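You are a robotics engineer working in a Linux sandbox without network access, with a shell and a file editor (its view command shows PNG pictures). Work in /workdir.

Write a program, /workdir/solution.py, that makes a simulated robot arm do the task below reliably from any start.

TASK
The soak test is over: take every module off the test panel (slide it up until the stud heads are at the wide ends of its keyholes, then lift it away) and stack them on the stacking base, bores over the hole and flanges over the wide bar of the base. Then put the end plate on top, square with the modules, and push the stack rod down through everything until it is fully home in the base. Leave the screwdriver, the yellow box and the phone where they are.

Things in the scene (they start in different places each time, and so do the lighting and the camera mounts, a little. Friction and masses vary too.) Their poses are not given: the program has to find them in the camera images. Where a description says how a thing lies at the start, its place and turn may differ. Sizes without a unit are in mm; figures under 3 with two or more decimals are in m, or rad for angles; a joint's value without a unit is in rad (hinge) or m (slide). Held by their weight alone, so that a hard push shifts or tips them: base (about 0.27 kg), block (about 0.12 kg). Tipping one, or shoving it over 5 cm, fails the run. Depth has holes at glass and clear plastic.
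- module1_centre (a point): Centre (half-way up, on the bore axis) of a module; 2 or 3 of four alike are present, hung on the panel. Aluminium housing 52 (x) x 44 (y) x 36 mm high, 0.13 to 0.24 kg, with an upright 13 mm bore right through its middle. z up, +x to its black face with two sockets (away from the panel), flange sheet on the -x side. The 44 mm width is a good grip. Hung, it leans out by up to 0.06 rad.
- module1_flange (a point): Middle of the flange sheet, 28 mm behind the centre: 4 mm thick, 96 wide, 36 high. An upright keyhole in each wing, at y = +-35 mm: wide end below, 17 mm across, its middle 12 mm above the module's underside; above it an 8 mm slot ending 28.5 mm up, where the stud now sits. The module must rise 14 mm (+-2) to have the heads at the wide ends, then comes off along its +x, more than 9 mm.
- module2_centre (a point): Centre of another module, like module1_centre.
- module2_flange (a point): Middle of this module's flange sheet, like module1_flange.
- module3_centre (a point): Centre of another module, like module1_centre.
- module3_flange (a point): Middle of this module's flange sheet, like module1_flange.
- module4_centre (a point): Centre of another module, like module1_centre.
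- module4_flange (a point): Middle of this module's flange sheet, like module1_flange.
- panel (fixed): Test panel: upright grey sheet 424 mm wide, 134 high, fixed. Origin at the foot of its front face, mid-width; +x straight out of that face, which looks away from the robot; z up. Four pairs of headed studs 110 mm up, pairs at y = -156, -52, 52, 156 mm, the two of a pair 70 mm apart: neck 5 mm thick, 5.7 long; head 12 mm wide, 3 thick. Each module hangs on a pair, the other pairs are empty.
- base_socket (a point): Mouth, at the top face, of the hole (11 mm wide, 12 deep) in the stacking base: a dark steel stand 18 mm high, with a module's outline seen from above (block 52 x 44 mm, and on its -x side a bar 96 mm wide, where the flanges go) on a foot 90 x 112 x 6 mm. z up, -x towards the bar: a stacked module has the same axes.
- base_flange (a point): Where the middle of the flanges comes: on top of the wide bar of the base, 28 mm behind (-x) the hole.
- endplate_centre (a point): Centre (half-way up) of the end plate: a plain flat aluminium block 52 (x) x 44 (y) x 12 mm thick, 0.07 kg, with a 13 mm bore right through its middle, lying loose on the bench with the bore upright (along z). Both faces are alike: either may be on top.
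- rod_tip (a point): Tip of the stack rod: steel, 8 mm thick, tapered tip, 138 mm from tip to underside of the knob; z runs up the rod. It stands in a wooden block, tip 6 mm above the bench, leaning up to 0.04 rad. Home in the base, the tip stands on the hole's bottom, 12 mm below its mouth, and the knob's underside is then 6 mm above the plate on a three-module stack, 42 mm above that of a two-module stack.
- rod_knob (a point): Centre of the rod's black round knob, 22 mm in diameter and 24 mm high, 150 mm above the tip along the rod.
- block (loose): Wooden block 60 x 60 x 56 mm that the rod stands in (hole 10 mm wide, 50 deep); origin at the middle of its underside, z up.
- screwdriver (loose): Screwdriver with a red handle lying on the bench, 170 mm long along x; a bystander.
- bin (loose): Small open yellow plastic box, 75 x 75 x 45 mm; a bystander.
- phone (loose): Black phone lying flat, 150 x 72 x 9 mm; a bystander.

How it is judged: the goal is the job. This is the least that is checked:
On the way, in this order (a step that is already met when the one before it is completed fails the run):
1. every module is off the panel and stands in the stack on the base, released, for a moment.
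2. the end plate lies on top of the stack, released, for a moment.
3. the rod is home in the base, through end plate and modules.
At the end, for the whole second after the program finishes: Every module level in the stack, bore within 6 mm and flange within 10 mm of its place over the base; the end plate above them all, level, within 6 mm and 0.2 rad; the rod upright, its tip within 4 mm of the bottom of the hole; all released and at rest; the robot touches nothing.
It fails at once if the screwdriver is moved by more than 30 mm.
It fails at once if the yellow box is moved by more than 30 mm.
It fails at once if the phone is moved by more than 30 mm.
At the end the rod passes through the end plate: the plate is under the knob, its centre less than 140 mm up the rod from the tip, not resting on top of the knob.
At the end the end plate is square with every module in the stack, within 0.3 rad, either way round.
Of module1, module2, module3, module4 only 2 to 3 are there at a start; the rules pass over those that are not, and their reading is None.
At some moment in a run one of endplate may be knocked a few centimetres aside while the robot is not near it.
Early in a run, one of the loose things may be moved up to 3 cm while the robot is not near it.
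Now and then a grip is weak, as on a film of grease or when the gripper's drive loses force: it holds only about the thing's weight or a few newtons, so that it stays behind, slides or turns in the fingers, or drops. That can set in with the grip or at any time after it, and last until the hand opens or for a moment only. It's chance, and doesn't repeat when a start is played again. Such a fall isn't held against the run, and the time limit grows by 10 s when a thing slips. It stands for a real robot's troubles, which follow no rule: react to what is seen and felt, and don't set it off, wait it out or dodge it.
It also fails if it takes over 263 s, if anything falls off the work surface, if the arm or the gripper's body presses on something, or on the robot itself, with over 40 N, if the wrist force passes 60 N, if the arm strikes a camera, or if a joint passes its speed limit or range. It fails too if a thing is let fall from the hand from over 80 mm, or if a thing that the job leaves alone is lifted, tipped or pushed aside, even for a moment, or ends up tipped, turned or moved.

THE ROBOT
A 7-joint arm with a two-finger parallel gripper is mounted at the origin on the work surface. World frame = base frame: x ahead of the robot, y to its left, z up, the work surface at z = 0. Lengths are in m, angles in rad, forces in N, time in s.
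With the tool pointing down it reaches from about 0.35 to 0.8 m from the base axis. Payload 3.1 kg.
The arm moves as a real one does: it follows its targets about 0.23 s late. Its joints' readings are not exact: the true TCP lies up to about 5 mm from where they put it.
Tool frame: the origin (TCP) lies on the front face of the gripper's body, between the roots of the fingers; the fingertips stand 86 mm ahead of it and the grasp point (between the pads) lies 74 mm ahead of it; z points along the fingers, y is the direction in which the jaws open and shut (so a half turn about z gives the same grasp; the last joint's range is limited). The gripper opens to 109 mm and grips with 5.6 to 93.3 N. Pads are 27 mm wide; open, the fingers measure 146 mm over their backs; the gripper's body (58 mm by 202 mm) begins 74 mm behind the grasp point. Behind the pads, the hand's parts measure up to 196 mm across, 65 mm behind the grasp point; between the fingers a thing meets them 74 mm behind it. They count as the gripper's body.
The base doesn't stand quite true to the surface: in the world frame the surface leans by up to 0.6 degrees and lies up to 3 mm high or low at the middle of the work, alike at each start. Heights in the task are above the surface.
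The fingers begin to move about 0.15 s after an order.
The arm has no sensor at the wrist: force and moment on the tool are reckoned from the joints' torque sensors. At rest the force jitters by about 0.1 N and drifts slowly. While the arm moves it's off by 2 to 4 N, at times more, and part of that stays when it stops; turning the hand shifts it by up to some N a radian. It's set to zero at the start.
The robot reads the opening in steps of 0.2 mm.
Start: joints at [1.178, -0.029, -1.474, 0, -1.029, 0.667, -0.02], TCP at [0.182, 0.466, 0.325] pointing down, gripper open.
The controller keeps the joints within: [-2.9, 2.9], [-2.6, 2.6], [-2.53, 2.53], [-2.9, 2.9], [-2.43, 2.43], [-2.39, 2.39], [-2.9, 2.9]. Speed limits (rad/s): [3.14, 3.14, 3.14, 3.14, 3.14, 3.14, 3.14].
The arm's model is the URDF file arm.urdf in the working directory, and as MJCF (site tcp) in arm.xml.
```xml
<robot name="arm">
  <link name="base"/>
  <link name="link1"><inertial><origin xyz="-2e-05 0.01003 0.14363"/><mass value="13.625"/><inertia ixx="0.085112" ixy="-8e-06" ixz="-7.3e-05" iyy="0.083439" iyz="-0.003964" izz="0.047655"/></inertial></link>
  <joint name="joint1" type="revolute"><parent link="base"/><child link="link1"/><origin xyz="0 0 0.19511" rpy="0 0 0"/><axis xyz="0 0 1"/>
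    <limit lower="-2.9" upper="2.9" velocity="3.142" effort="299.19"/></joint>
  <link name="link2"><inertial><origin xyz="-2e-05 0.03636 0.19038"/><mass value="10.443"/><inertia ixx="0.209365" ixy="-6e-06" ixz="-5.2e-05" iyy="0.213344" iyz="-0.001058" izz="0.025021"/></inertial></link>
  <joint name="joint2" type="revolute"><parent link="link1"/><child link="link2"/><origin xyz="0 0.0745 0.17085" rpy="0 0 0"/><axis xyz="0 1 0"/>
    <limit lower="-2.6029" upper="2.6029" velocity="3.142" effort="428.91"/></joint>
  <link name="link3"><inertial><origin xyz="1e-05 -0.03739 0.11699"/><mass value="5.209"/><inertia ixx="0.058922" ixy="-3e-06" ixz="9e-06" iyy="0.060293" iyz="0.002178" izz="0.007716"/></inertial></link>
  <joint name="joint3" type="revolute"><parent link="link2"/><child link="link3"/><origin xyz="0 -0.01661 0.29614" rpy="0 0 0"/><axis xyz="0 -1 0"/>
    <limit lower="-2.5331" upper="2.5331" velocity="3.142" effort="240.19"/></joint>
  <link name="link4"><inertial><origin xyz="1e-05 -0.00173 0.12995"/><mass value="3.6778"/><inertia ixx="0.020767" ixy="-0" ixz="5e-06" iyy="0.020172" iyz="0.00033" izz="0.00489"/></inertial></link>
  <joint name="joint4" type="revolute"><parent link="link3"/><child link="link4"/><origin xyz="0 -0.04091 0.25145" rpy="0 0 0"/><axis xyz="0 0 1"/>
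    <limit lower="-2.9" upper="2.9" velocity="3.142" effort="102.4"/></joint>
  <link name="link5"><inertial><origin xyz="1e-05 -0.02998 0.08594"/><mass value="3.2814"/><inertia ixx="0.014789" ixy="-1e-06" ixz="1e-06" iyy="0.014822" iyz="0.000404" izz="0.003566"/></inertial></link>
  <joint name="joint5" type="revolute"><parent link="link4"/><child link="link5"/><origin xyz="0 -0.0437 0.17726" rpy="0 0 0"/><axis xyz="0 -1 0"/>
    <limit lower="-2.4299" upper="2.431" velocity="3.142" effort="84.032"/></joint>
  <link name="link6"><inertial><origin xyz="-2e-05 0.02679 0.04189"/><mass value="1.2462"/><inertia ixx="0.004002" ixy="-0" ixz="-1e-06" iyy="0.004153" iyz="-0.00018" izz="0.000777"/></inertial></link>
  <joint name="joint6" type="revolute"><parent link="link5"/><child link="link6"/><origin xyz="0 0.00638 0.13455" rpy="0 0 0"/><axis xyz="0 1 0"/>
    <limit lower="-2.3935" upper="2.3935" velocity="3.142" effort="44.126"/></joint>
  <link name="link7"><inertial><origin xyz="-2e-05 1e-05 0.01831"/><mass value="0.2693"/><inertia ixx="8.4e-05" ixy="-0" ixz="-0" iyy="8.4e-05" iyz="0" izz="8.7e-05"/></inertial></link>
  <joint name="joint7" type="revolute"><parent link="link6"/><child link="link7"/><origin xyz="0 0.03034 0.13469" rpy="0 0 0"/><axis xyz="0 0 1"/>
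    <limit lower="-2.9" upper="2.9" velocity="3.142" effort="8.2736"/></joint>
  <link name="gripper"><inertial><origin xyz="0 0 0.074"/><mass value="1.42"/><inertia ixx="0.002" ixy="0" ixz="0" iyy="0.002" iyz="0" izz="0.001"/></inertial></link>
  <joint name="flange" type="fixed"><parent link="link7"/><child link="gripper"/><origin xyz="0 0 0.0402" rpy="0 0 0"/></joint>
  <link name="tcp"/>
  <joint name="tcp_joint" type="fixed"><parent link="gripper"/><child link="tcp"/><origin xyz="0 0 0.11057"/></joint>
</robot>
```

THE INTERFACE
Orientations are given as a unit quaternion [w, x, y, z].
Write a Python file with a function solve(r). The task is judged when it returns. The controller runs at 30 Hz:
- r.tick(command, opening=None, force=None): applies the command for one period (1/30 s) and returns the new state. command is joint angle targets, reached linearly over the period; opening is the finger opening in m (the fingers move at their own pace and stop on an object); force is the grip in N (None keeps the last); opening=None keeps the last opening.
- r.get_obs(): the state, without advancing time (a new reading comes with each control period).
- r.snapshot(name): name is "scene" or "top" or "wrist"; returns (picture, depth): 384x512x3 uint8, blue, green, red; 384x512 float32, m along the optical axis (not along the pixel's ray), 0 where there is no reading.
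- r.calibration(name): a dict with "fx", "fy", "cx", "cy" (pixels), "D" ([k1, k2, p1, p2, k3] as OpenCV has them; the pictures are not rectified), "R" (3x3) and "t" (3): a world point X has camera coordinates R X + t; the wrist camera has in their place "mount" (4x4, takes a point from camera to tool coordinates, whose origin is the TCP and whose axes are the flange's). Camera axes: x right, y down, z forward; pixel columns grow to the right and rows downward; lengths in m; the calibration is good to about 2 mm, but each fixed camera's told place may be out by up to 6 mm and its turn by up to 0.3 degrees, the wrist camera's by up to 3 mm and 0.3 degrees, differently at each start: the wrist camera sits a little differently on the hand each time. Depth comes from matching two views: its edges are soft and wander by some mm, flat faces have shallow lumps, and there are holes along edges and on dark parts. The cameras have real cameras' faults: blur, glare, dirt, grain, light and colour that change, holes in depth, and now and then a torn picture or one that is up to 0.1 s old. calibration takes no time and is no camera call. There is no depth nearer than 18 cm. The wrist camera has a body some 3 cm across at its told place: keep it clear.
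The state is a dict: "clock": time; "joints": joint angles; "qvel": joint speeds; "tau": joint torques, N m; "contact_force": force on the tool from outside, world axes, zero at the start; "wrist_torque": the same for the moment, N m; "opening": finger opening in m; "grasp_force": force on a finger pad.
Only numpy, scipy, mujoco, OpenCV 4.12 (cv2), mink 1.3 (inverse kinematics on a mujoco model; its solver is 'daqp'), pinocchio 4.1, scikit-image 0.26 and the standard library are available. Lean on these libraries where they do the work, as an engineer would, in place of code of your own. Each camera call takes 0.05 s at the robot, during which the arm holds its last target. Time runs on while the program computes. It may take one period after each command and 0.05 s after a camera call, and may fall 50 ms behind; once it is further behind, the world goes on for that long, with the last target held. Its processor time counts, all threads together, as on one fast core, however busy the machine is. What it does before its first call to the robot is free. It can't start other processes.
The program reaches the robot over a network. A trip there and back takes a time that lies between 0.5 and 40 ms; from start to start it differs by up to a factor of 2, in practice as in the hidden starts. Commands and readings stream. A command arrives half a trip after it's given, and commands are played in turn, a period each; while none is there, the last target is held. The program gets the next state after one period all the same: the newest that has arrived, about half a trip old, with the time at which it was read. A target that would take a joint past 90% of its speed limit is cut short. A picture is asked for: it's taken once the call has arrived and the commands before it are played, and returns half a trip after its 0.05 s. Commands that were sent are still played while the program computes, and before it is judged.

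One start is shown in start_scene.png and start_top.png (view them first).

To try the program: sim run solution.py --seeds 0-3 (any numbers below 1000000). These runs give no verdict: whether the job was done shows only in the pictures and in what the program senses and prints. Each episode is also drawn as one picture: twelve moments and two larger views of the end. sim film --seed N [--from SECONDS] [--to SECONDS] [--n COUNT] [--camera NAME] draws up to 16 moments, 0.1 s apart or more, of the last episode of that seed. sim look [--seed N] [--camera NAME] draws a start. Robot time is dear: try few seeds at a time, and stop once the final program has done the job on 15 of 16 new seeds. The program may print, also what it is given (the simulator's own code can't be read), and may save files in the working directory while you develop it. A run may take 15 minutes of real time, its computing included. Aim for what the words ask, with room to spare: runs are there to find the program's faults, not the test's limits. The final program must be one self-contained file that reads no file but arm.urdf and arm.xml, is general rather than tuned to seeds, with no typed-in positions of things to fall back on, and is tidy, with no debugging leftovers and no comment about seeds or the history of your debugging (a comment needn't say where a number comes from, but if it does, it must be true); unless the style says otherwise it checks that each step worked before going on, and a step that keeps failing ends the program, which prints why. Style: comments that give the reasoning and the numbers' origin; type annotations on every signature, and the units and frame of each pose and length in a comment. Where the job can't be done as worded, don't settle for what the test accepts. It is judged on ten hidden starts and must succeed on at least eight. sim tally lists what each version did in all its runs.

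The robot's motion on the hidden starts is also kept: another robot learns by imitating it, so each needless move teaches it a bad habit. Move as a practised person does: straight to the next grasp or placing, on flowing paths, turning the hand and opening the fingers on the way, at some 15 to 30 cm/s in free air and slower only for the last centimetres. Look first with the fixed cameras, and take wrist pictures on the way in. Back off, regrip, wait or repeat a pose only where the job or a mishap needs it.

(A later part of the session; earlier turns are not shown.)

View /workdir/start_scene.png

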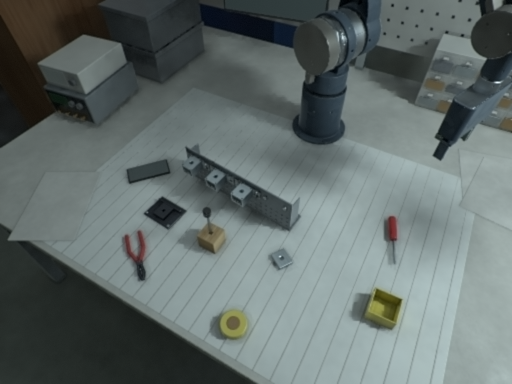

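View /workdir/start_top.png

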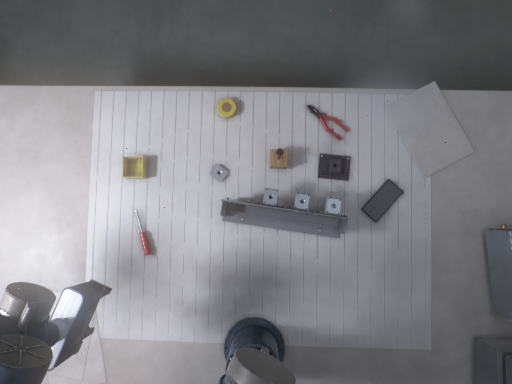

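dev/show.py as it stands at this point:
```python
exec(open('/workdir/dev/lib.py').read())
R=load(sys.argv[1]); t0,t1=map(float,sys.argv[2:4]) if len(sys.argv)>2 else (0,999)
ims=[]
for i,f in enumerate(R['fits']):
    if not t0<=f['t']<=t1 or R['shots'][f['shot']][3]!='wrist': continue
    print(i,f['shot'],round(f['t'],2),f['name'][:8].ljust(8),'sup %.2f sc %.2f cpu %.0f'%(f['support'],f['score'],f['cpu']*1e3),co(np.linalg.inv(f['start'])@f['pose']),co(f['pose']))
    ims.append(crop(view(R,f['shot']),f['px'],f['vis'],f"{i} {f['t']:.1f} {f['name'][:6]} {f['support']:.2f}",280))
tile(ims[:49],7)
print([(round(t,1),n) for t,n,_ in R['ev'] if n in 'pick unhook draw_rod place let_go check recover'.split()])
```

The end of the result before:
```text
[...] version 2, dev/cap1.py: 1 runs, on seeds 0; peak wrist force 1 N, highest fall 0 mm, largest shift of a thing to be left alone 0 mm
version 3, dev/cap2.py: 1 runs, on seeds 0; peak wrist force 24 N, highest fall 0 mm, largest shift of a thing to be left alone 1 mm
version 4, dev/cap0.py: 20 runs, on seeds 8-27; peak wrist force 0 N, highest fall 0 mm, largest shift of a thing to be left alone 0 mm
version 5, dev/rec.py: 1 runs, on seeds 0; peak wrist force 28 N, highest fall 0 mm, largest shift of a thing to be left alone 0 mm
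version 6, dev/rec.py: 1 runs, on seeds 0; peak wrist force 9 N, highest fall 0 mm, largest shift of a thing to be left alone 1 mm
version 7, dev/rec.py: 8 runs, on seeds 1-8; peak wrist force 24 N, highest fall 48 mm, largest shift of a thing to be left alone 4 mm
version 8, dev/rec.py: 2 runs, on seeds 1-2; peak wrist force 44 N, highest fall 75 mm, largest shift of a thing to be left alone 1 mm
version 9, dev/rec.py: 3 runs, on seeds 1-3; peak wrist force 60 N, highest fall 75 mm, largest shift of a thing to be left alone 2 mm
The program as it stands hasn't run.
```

```bash
cd /workdir && python3 -c "
import cv2,numpy as np
ims=[cv2.imread(f'pics/{n}.png')[675:] for n in ['film_32_0']+[f'film_40_{k}' for k in range(3,9)]+['film_45_2']]
ims=[cv2.resize(i,(960,360)) for i in ims]
cv2.imwrite('pics/v.png',np.vstack([np.hstack(ims[i:i+2]) for i in range(0,8,2)]))"
```

View /workdir/pics/v.png

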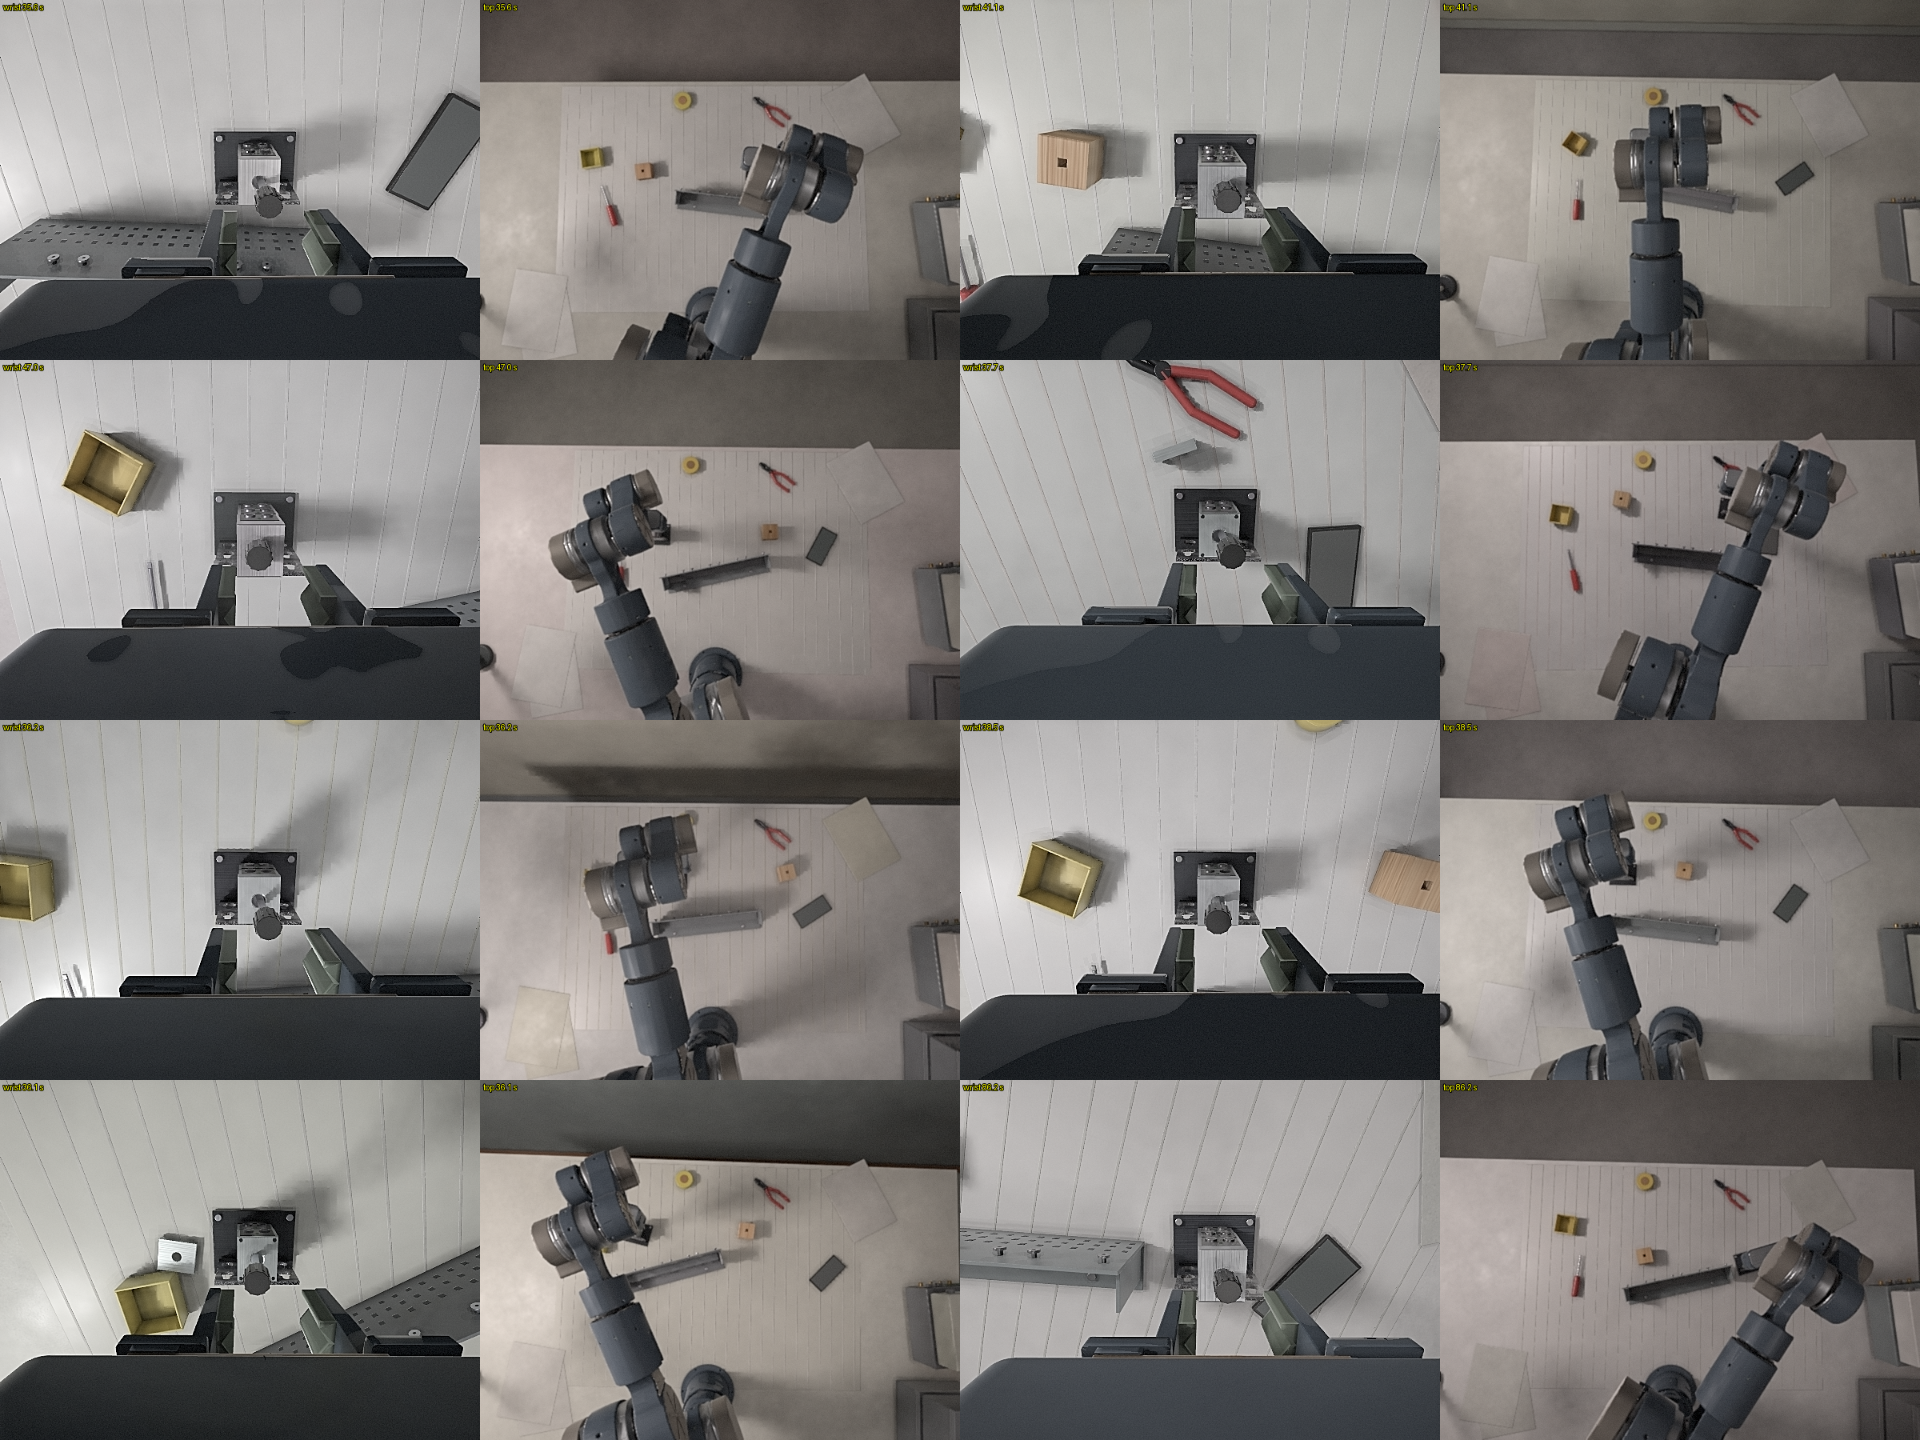

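```bash
cd /workdir && python3 dev/show.py 12 99 100 2>&1 | tail -1; python3 - <<'E'
exec(open('/workdir/dev/lib.py').read())
for k in (12,4,5,6,7,8,9):
    R=load(k); print(k,round(R['ticks'][-1][2]['clock'],1),[(round(t,1),n) for t,n,_ in R['ev'] if n in ('pick','lift','place','let_go','search','recover')][-16:])
E
sim film --seed 1 --from 36 --to 44 --n 16; sim film --seed 3 --from 37 --to 45 --n 16; sim film --seed 5 --from 21 --to 31 --n 16; sim film --seed 8 --from 20 --to 30 --n 16
```

```text
IndexError: list index out of range
12 55.7 [(40.7, 'place'), (43.6, 'recover'), (43.6, 'lift'), (43.6, 'place'), (48.8, 'let_go'), (49.4, 'search'), (52.5, 'pick'), (53.6, 'recover'), (53.6, 'let_go'), (53.8, 'pick'), (54.4, 'recover'), (54.4, 'let_go'), (54.8, 'recover'), (54.8, 'let_go'), (55.3, 'recover'), (55.3, 'let_go')]
4 36.3 [(0.0, 'pick'), (5.4, 'place'), (8.7, 'let_go'), (9.4, 'pick'), (13.2, 'place'), (15.6, 'let_go'), (16.4, 'pick'), (19.8, 'place'), (22.7, 'let_go'), (23.5, 'pick'), (28.3, 'place'), (35.1, 'let_go')]
5 39.8 [(0.0, 'pick'), (5.3, 'place'), (7.8, 'let_go'), (8.6, 'pick'), (12.1, 'place'), (14.1, 'let_go'), (14.8, 'pick'), (18.9, 'place'), (21.5, 'let_go'), (22.3, 'pick'), (25.2, 'place'), (28.1, 'let_go'), (28.9, 'pick'), (32.7, 'place'), (38.8, 'let_go')]
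6 34.9 [(0.0, 'pick'), (5.0, 'place'), (7.1, 'let_go'), (7.8, 'pick'), (11.7, 'place'), (14.2, 'let_go'), (14.9, 'pick'), (19.0, 'place'), (21.7, 'let_go'), (22.5, 'pick'), (27.2, 'place'), (33.7, 'let_go')]
7 45.7 [(0.0, 'pick'), (5.8, 'place'), (8.8, 'let_go'), (9.5, 'pick'), (13.7, 'place'), (16.8, 'let_go'), (17.5, 'pick'), (21.9, 'place'), (25.0, 'let_go'), (25.7, 'pick'), (28.9, 'place'), (31.8, 'let_go'), (32.8, 'pick'), (37.6, 'place'), (44.7, 'let_go')]
8 34.8 [(0.0, 'pick'), (4.9, 'place'), (7.4, 'let_go'), (8.1, 'pick'), (12.2, 'place'), (14.9, 'let_go'), (15.6, 'pick'), (18.8, 'place'), (21.9, 'let_go'), (22.7, 'pick'), (27.3, 'place'), (33.6, 'let_go')]
9 37.2 [(0.0, 'pick'), (5.2, 'place'), (7.7, 'let_go'), (8.4, 'pick'), (12.8, 'place'), (16.1, 'let_go'), (16.8, 'pick'), (21.4, 'place'), (25.6, 'let_go'), (26.4, 'pick'), (30.2, 'place'), (36.1, 'let_go')]
picture: /workdir/pics/part_3_1.png
picture: /workdir/pics/part_4_3.png
picture: /workdir/pics/part_5_5.png
picture: /workdir/pics/part_6_8.png
```

View /workdir/pics/part_3_1.png

View /workdir/pics/part_4_3.png

View /workdir/pics/part_5_5.png

View /workdir/pics/part_6_8.png

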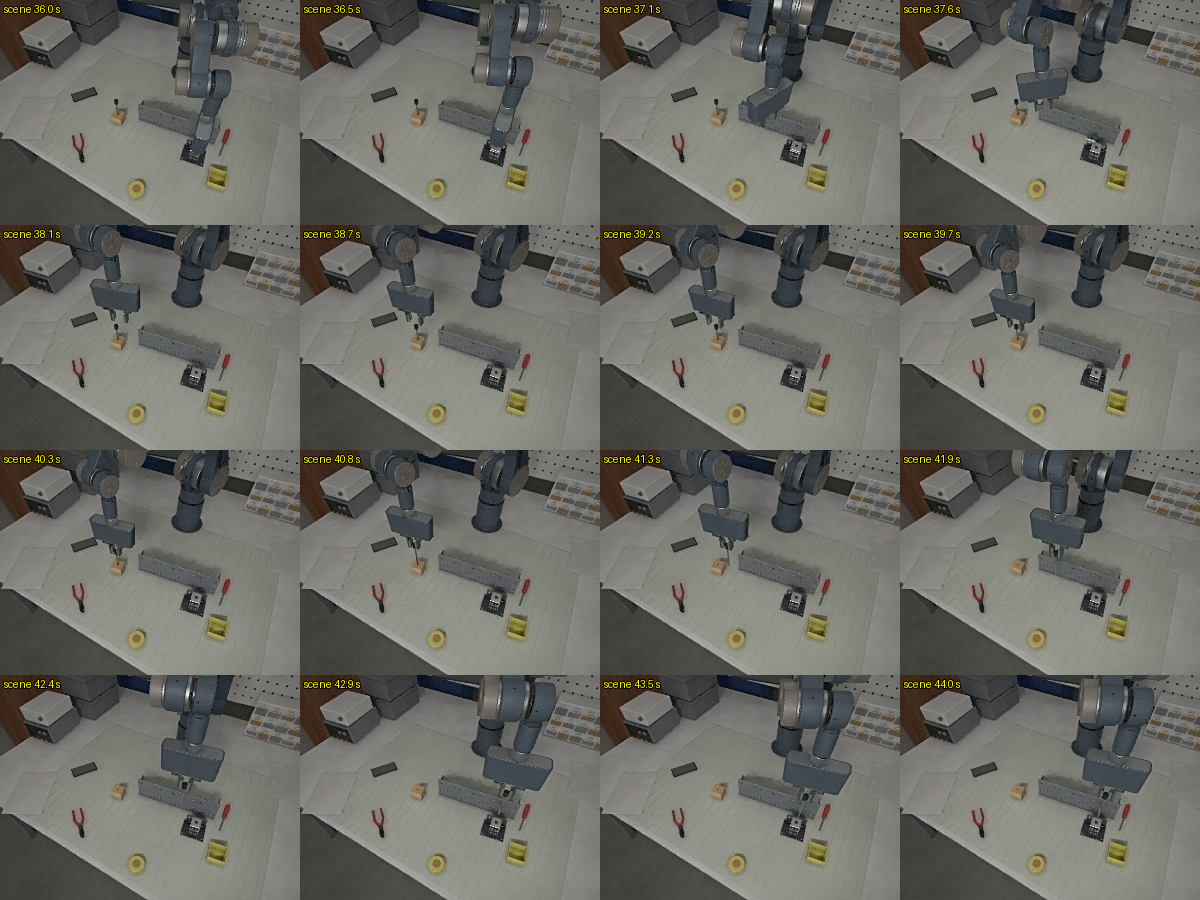

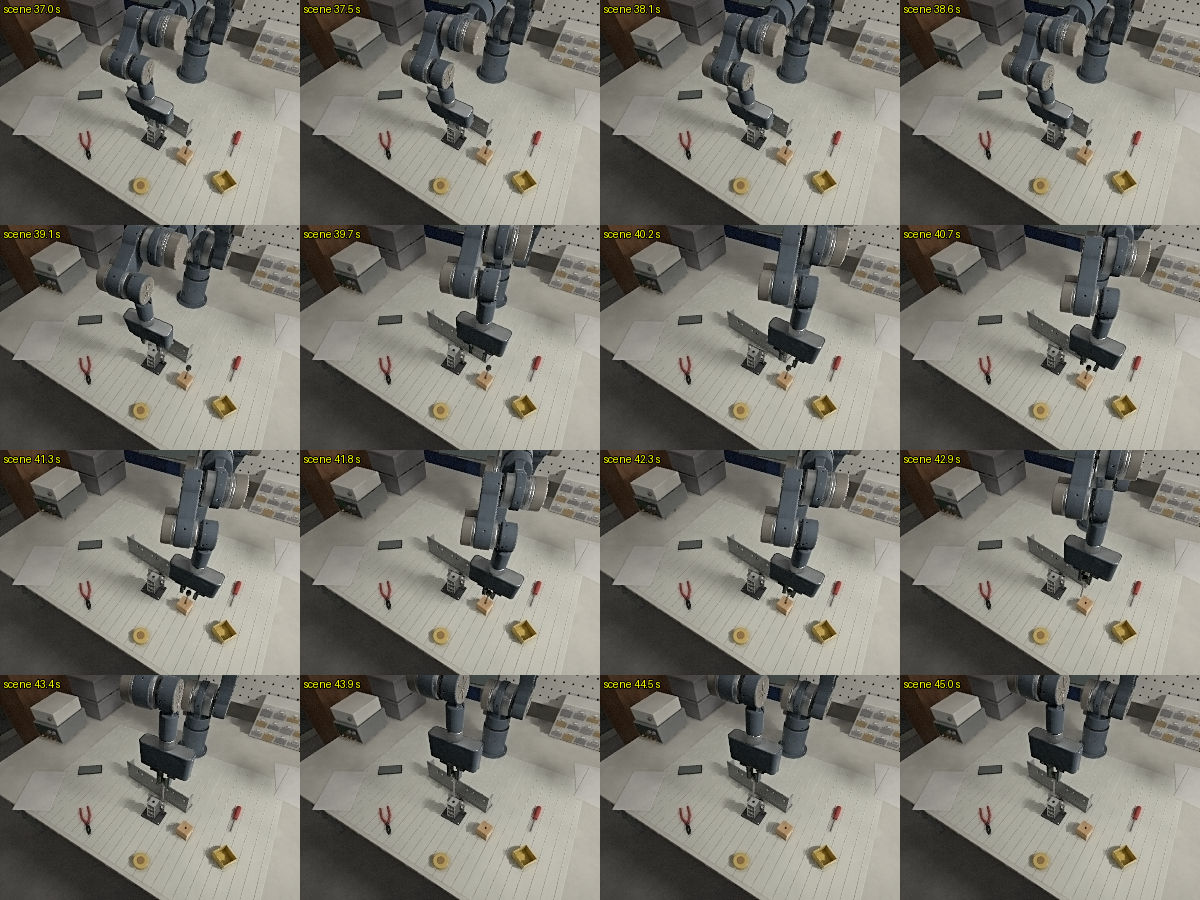

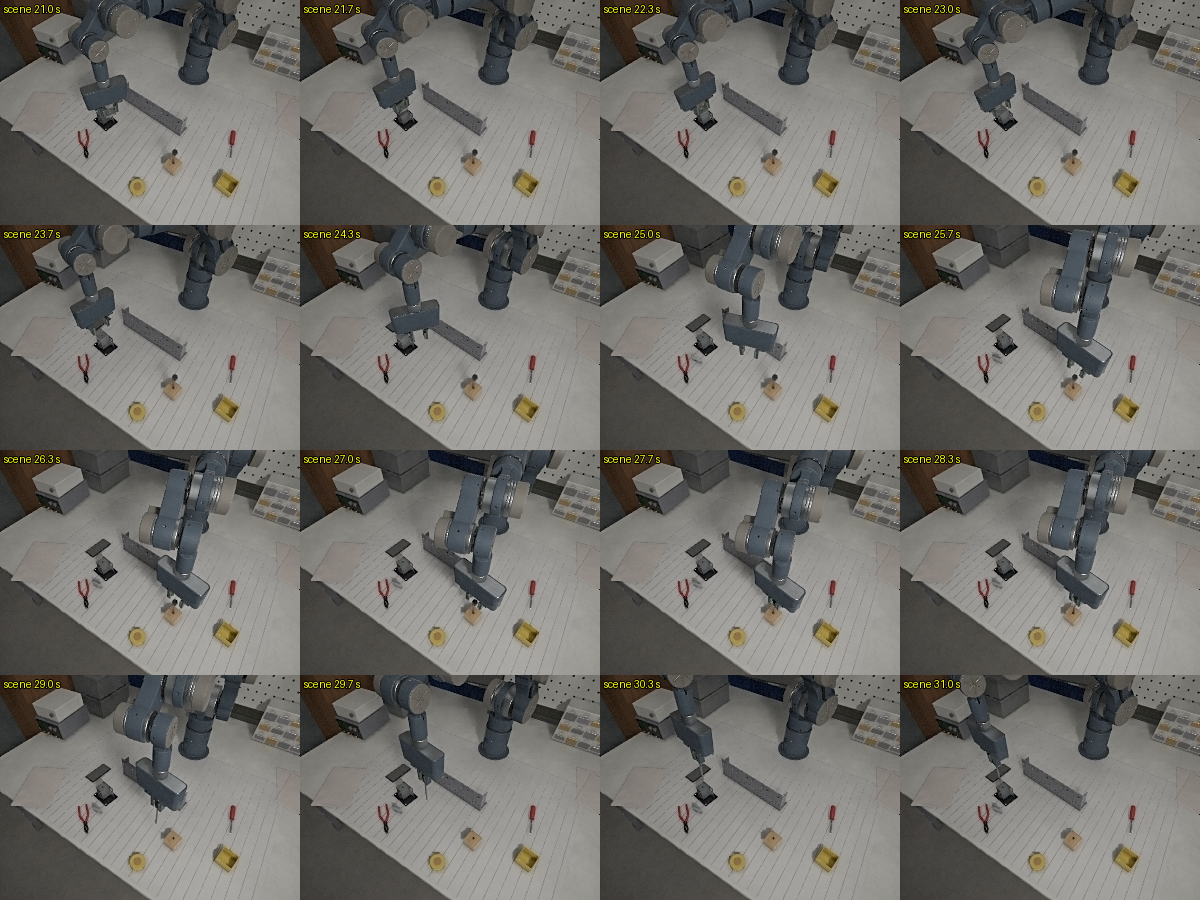

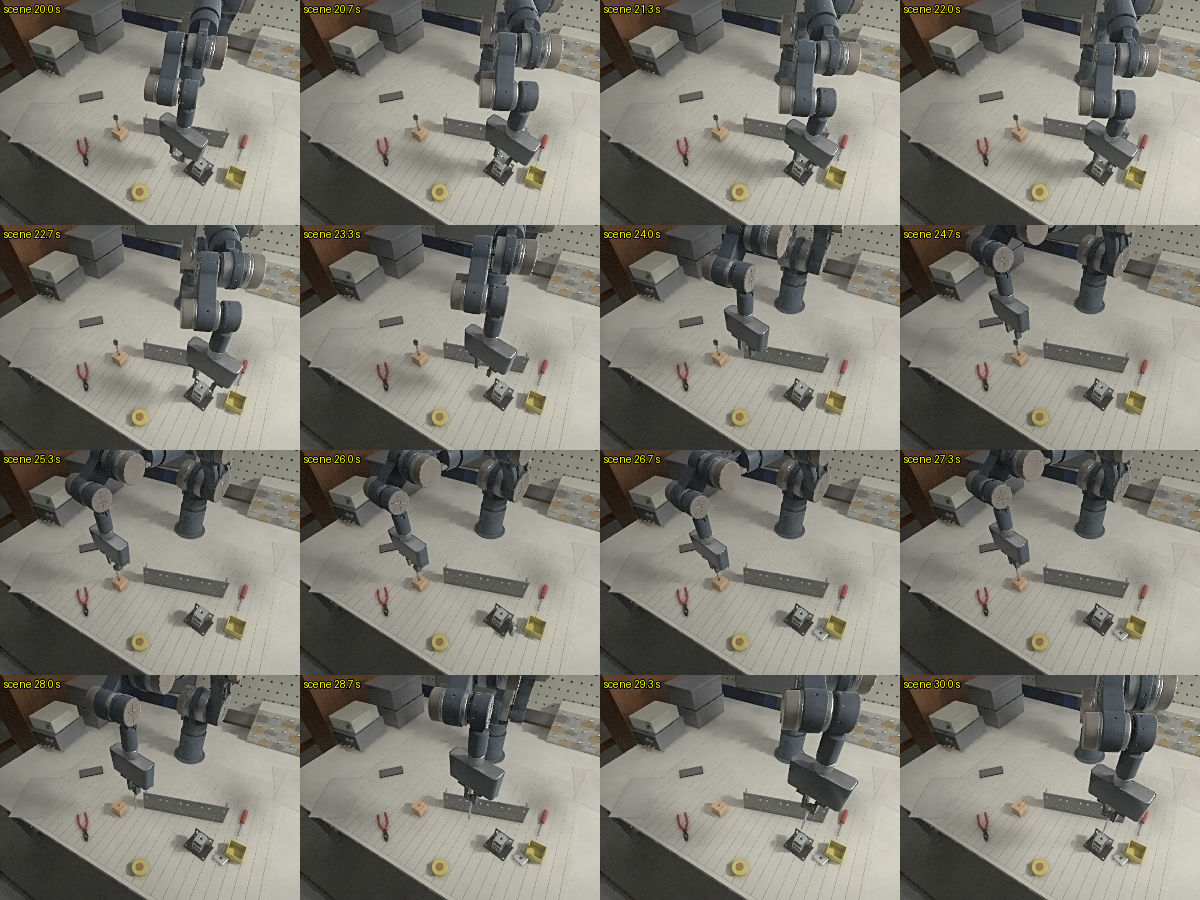

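```bash
cd /workdir && cat dev/t10.py; cat > dev/knock.py <<'E'
exec(open('/workdir/dev/lib.py').read())
class Fake:
    def __init__(s,d): s.d=d
E
python3 - <<'E'
import pickle
d=pickle.load(open('/workdir/data/fix_0.pkl','rb')); print(type(d),d.keys() if hasattr(d,'keys') else len(d))
E
```

```text
exec(open('/workdir/dev/lib.py').read())
class Fake:
    def __init__(s,d): s.d=d
    def get_obs(s): return s.d['obs']
    def calibration(s,n): return s.d[n+'_cal']
    def snapshot(s,n): return s.d[n][0]
model=mujoco.MjModel.from_xml_path('arm.xml')
def gap(j,t,m):
    b=hand_boxes(m.grip.width+SPARE); a=j.obstacles(t,*j.stack)
    return [round(room(h@b[2:],a).min()*1e3) for h in (t.pose@m.grip.hand,j.seat(t,m.turn)@m.grip.hand)]
def desc(j,t,m):
    u=unframe(m.grip.hand); return f"z{u[2]*1e3:.0f} y{u[3]:.1f} p{u[4]:.2f} c{m.cost:.1f} {gap(j,t,m)}"
rng=np.random.default_rng(0); bad=0
for k in range(28):
    r=Fake(pickle.load(open(f'data/fix_{k}.pkl','rb'))); arm=Arm(r,model); t0=time.time(); j=Job(r,arm); s=[]; t1=time.time()
    while left:=[m for m in j.modules if m not in j.stack]:
        t=min(left,key=lambda m:j.choose(m).cost+distance_between(m.pose,arm.end)); m=j.choose(t)
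        if m.grip is not MODULE.grips[0] or min(gap(j,t,m))<16: s.append(desc(j,t,m))
        t.pose=j.seat(t); t.parked=False; j.stack.append(t); h=t.pose@m.grip.hand@frame(z=.06); arm.recent[:]=coordinates(h); arm.solve(arm.target,h,20)
    t2=time.time(); m=j.choose(j.plate); t3=time.time(); p0=j.plate.pose; worst=[]
    s.append('plate '+desc(j,j.plate,m))
    for i in range(12):
        a=rng.uniform(0,6.28); j.plate.pose=shifted(p0,.04*np.array([np.cos(a),np.sin(a),0]))@frame(yaw=rng.uniform(0,3.14))
        if room(j.plate.boxes,j.obstacles(j.plate)).min()<0: continue
        m=j.choose(j.plate); worst.append((round(m.cost),min(gap(j,j.plate,m))))
    print(k,s,max(worst),sum(w[0]>20 for w in worst),'t %.2f %.3f'%(t1-t0,t3-t2))
<class 'dict'> dict_keys(['obs', 'scene_cal', 'scene', 'top_cal', 'top', 'wrist_cal', 'wrist'])
```

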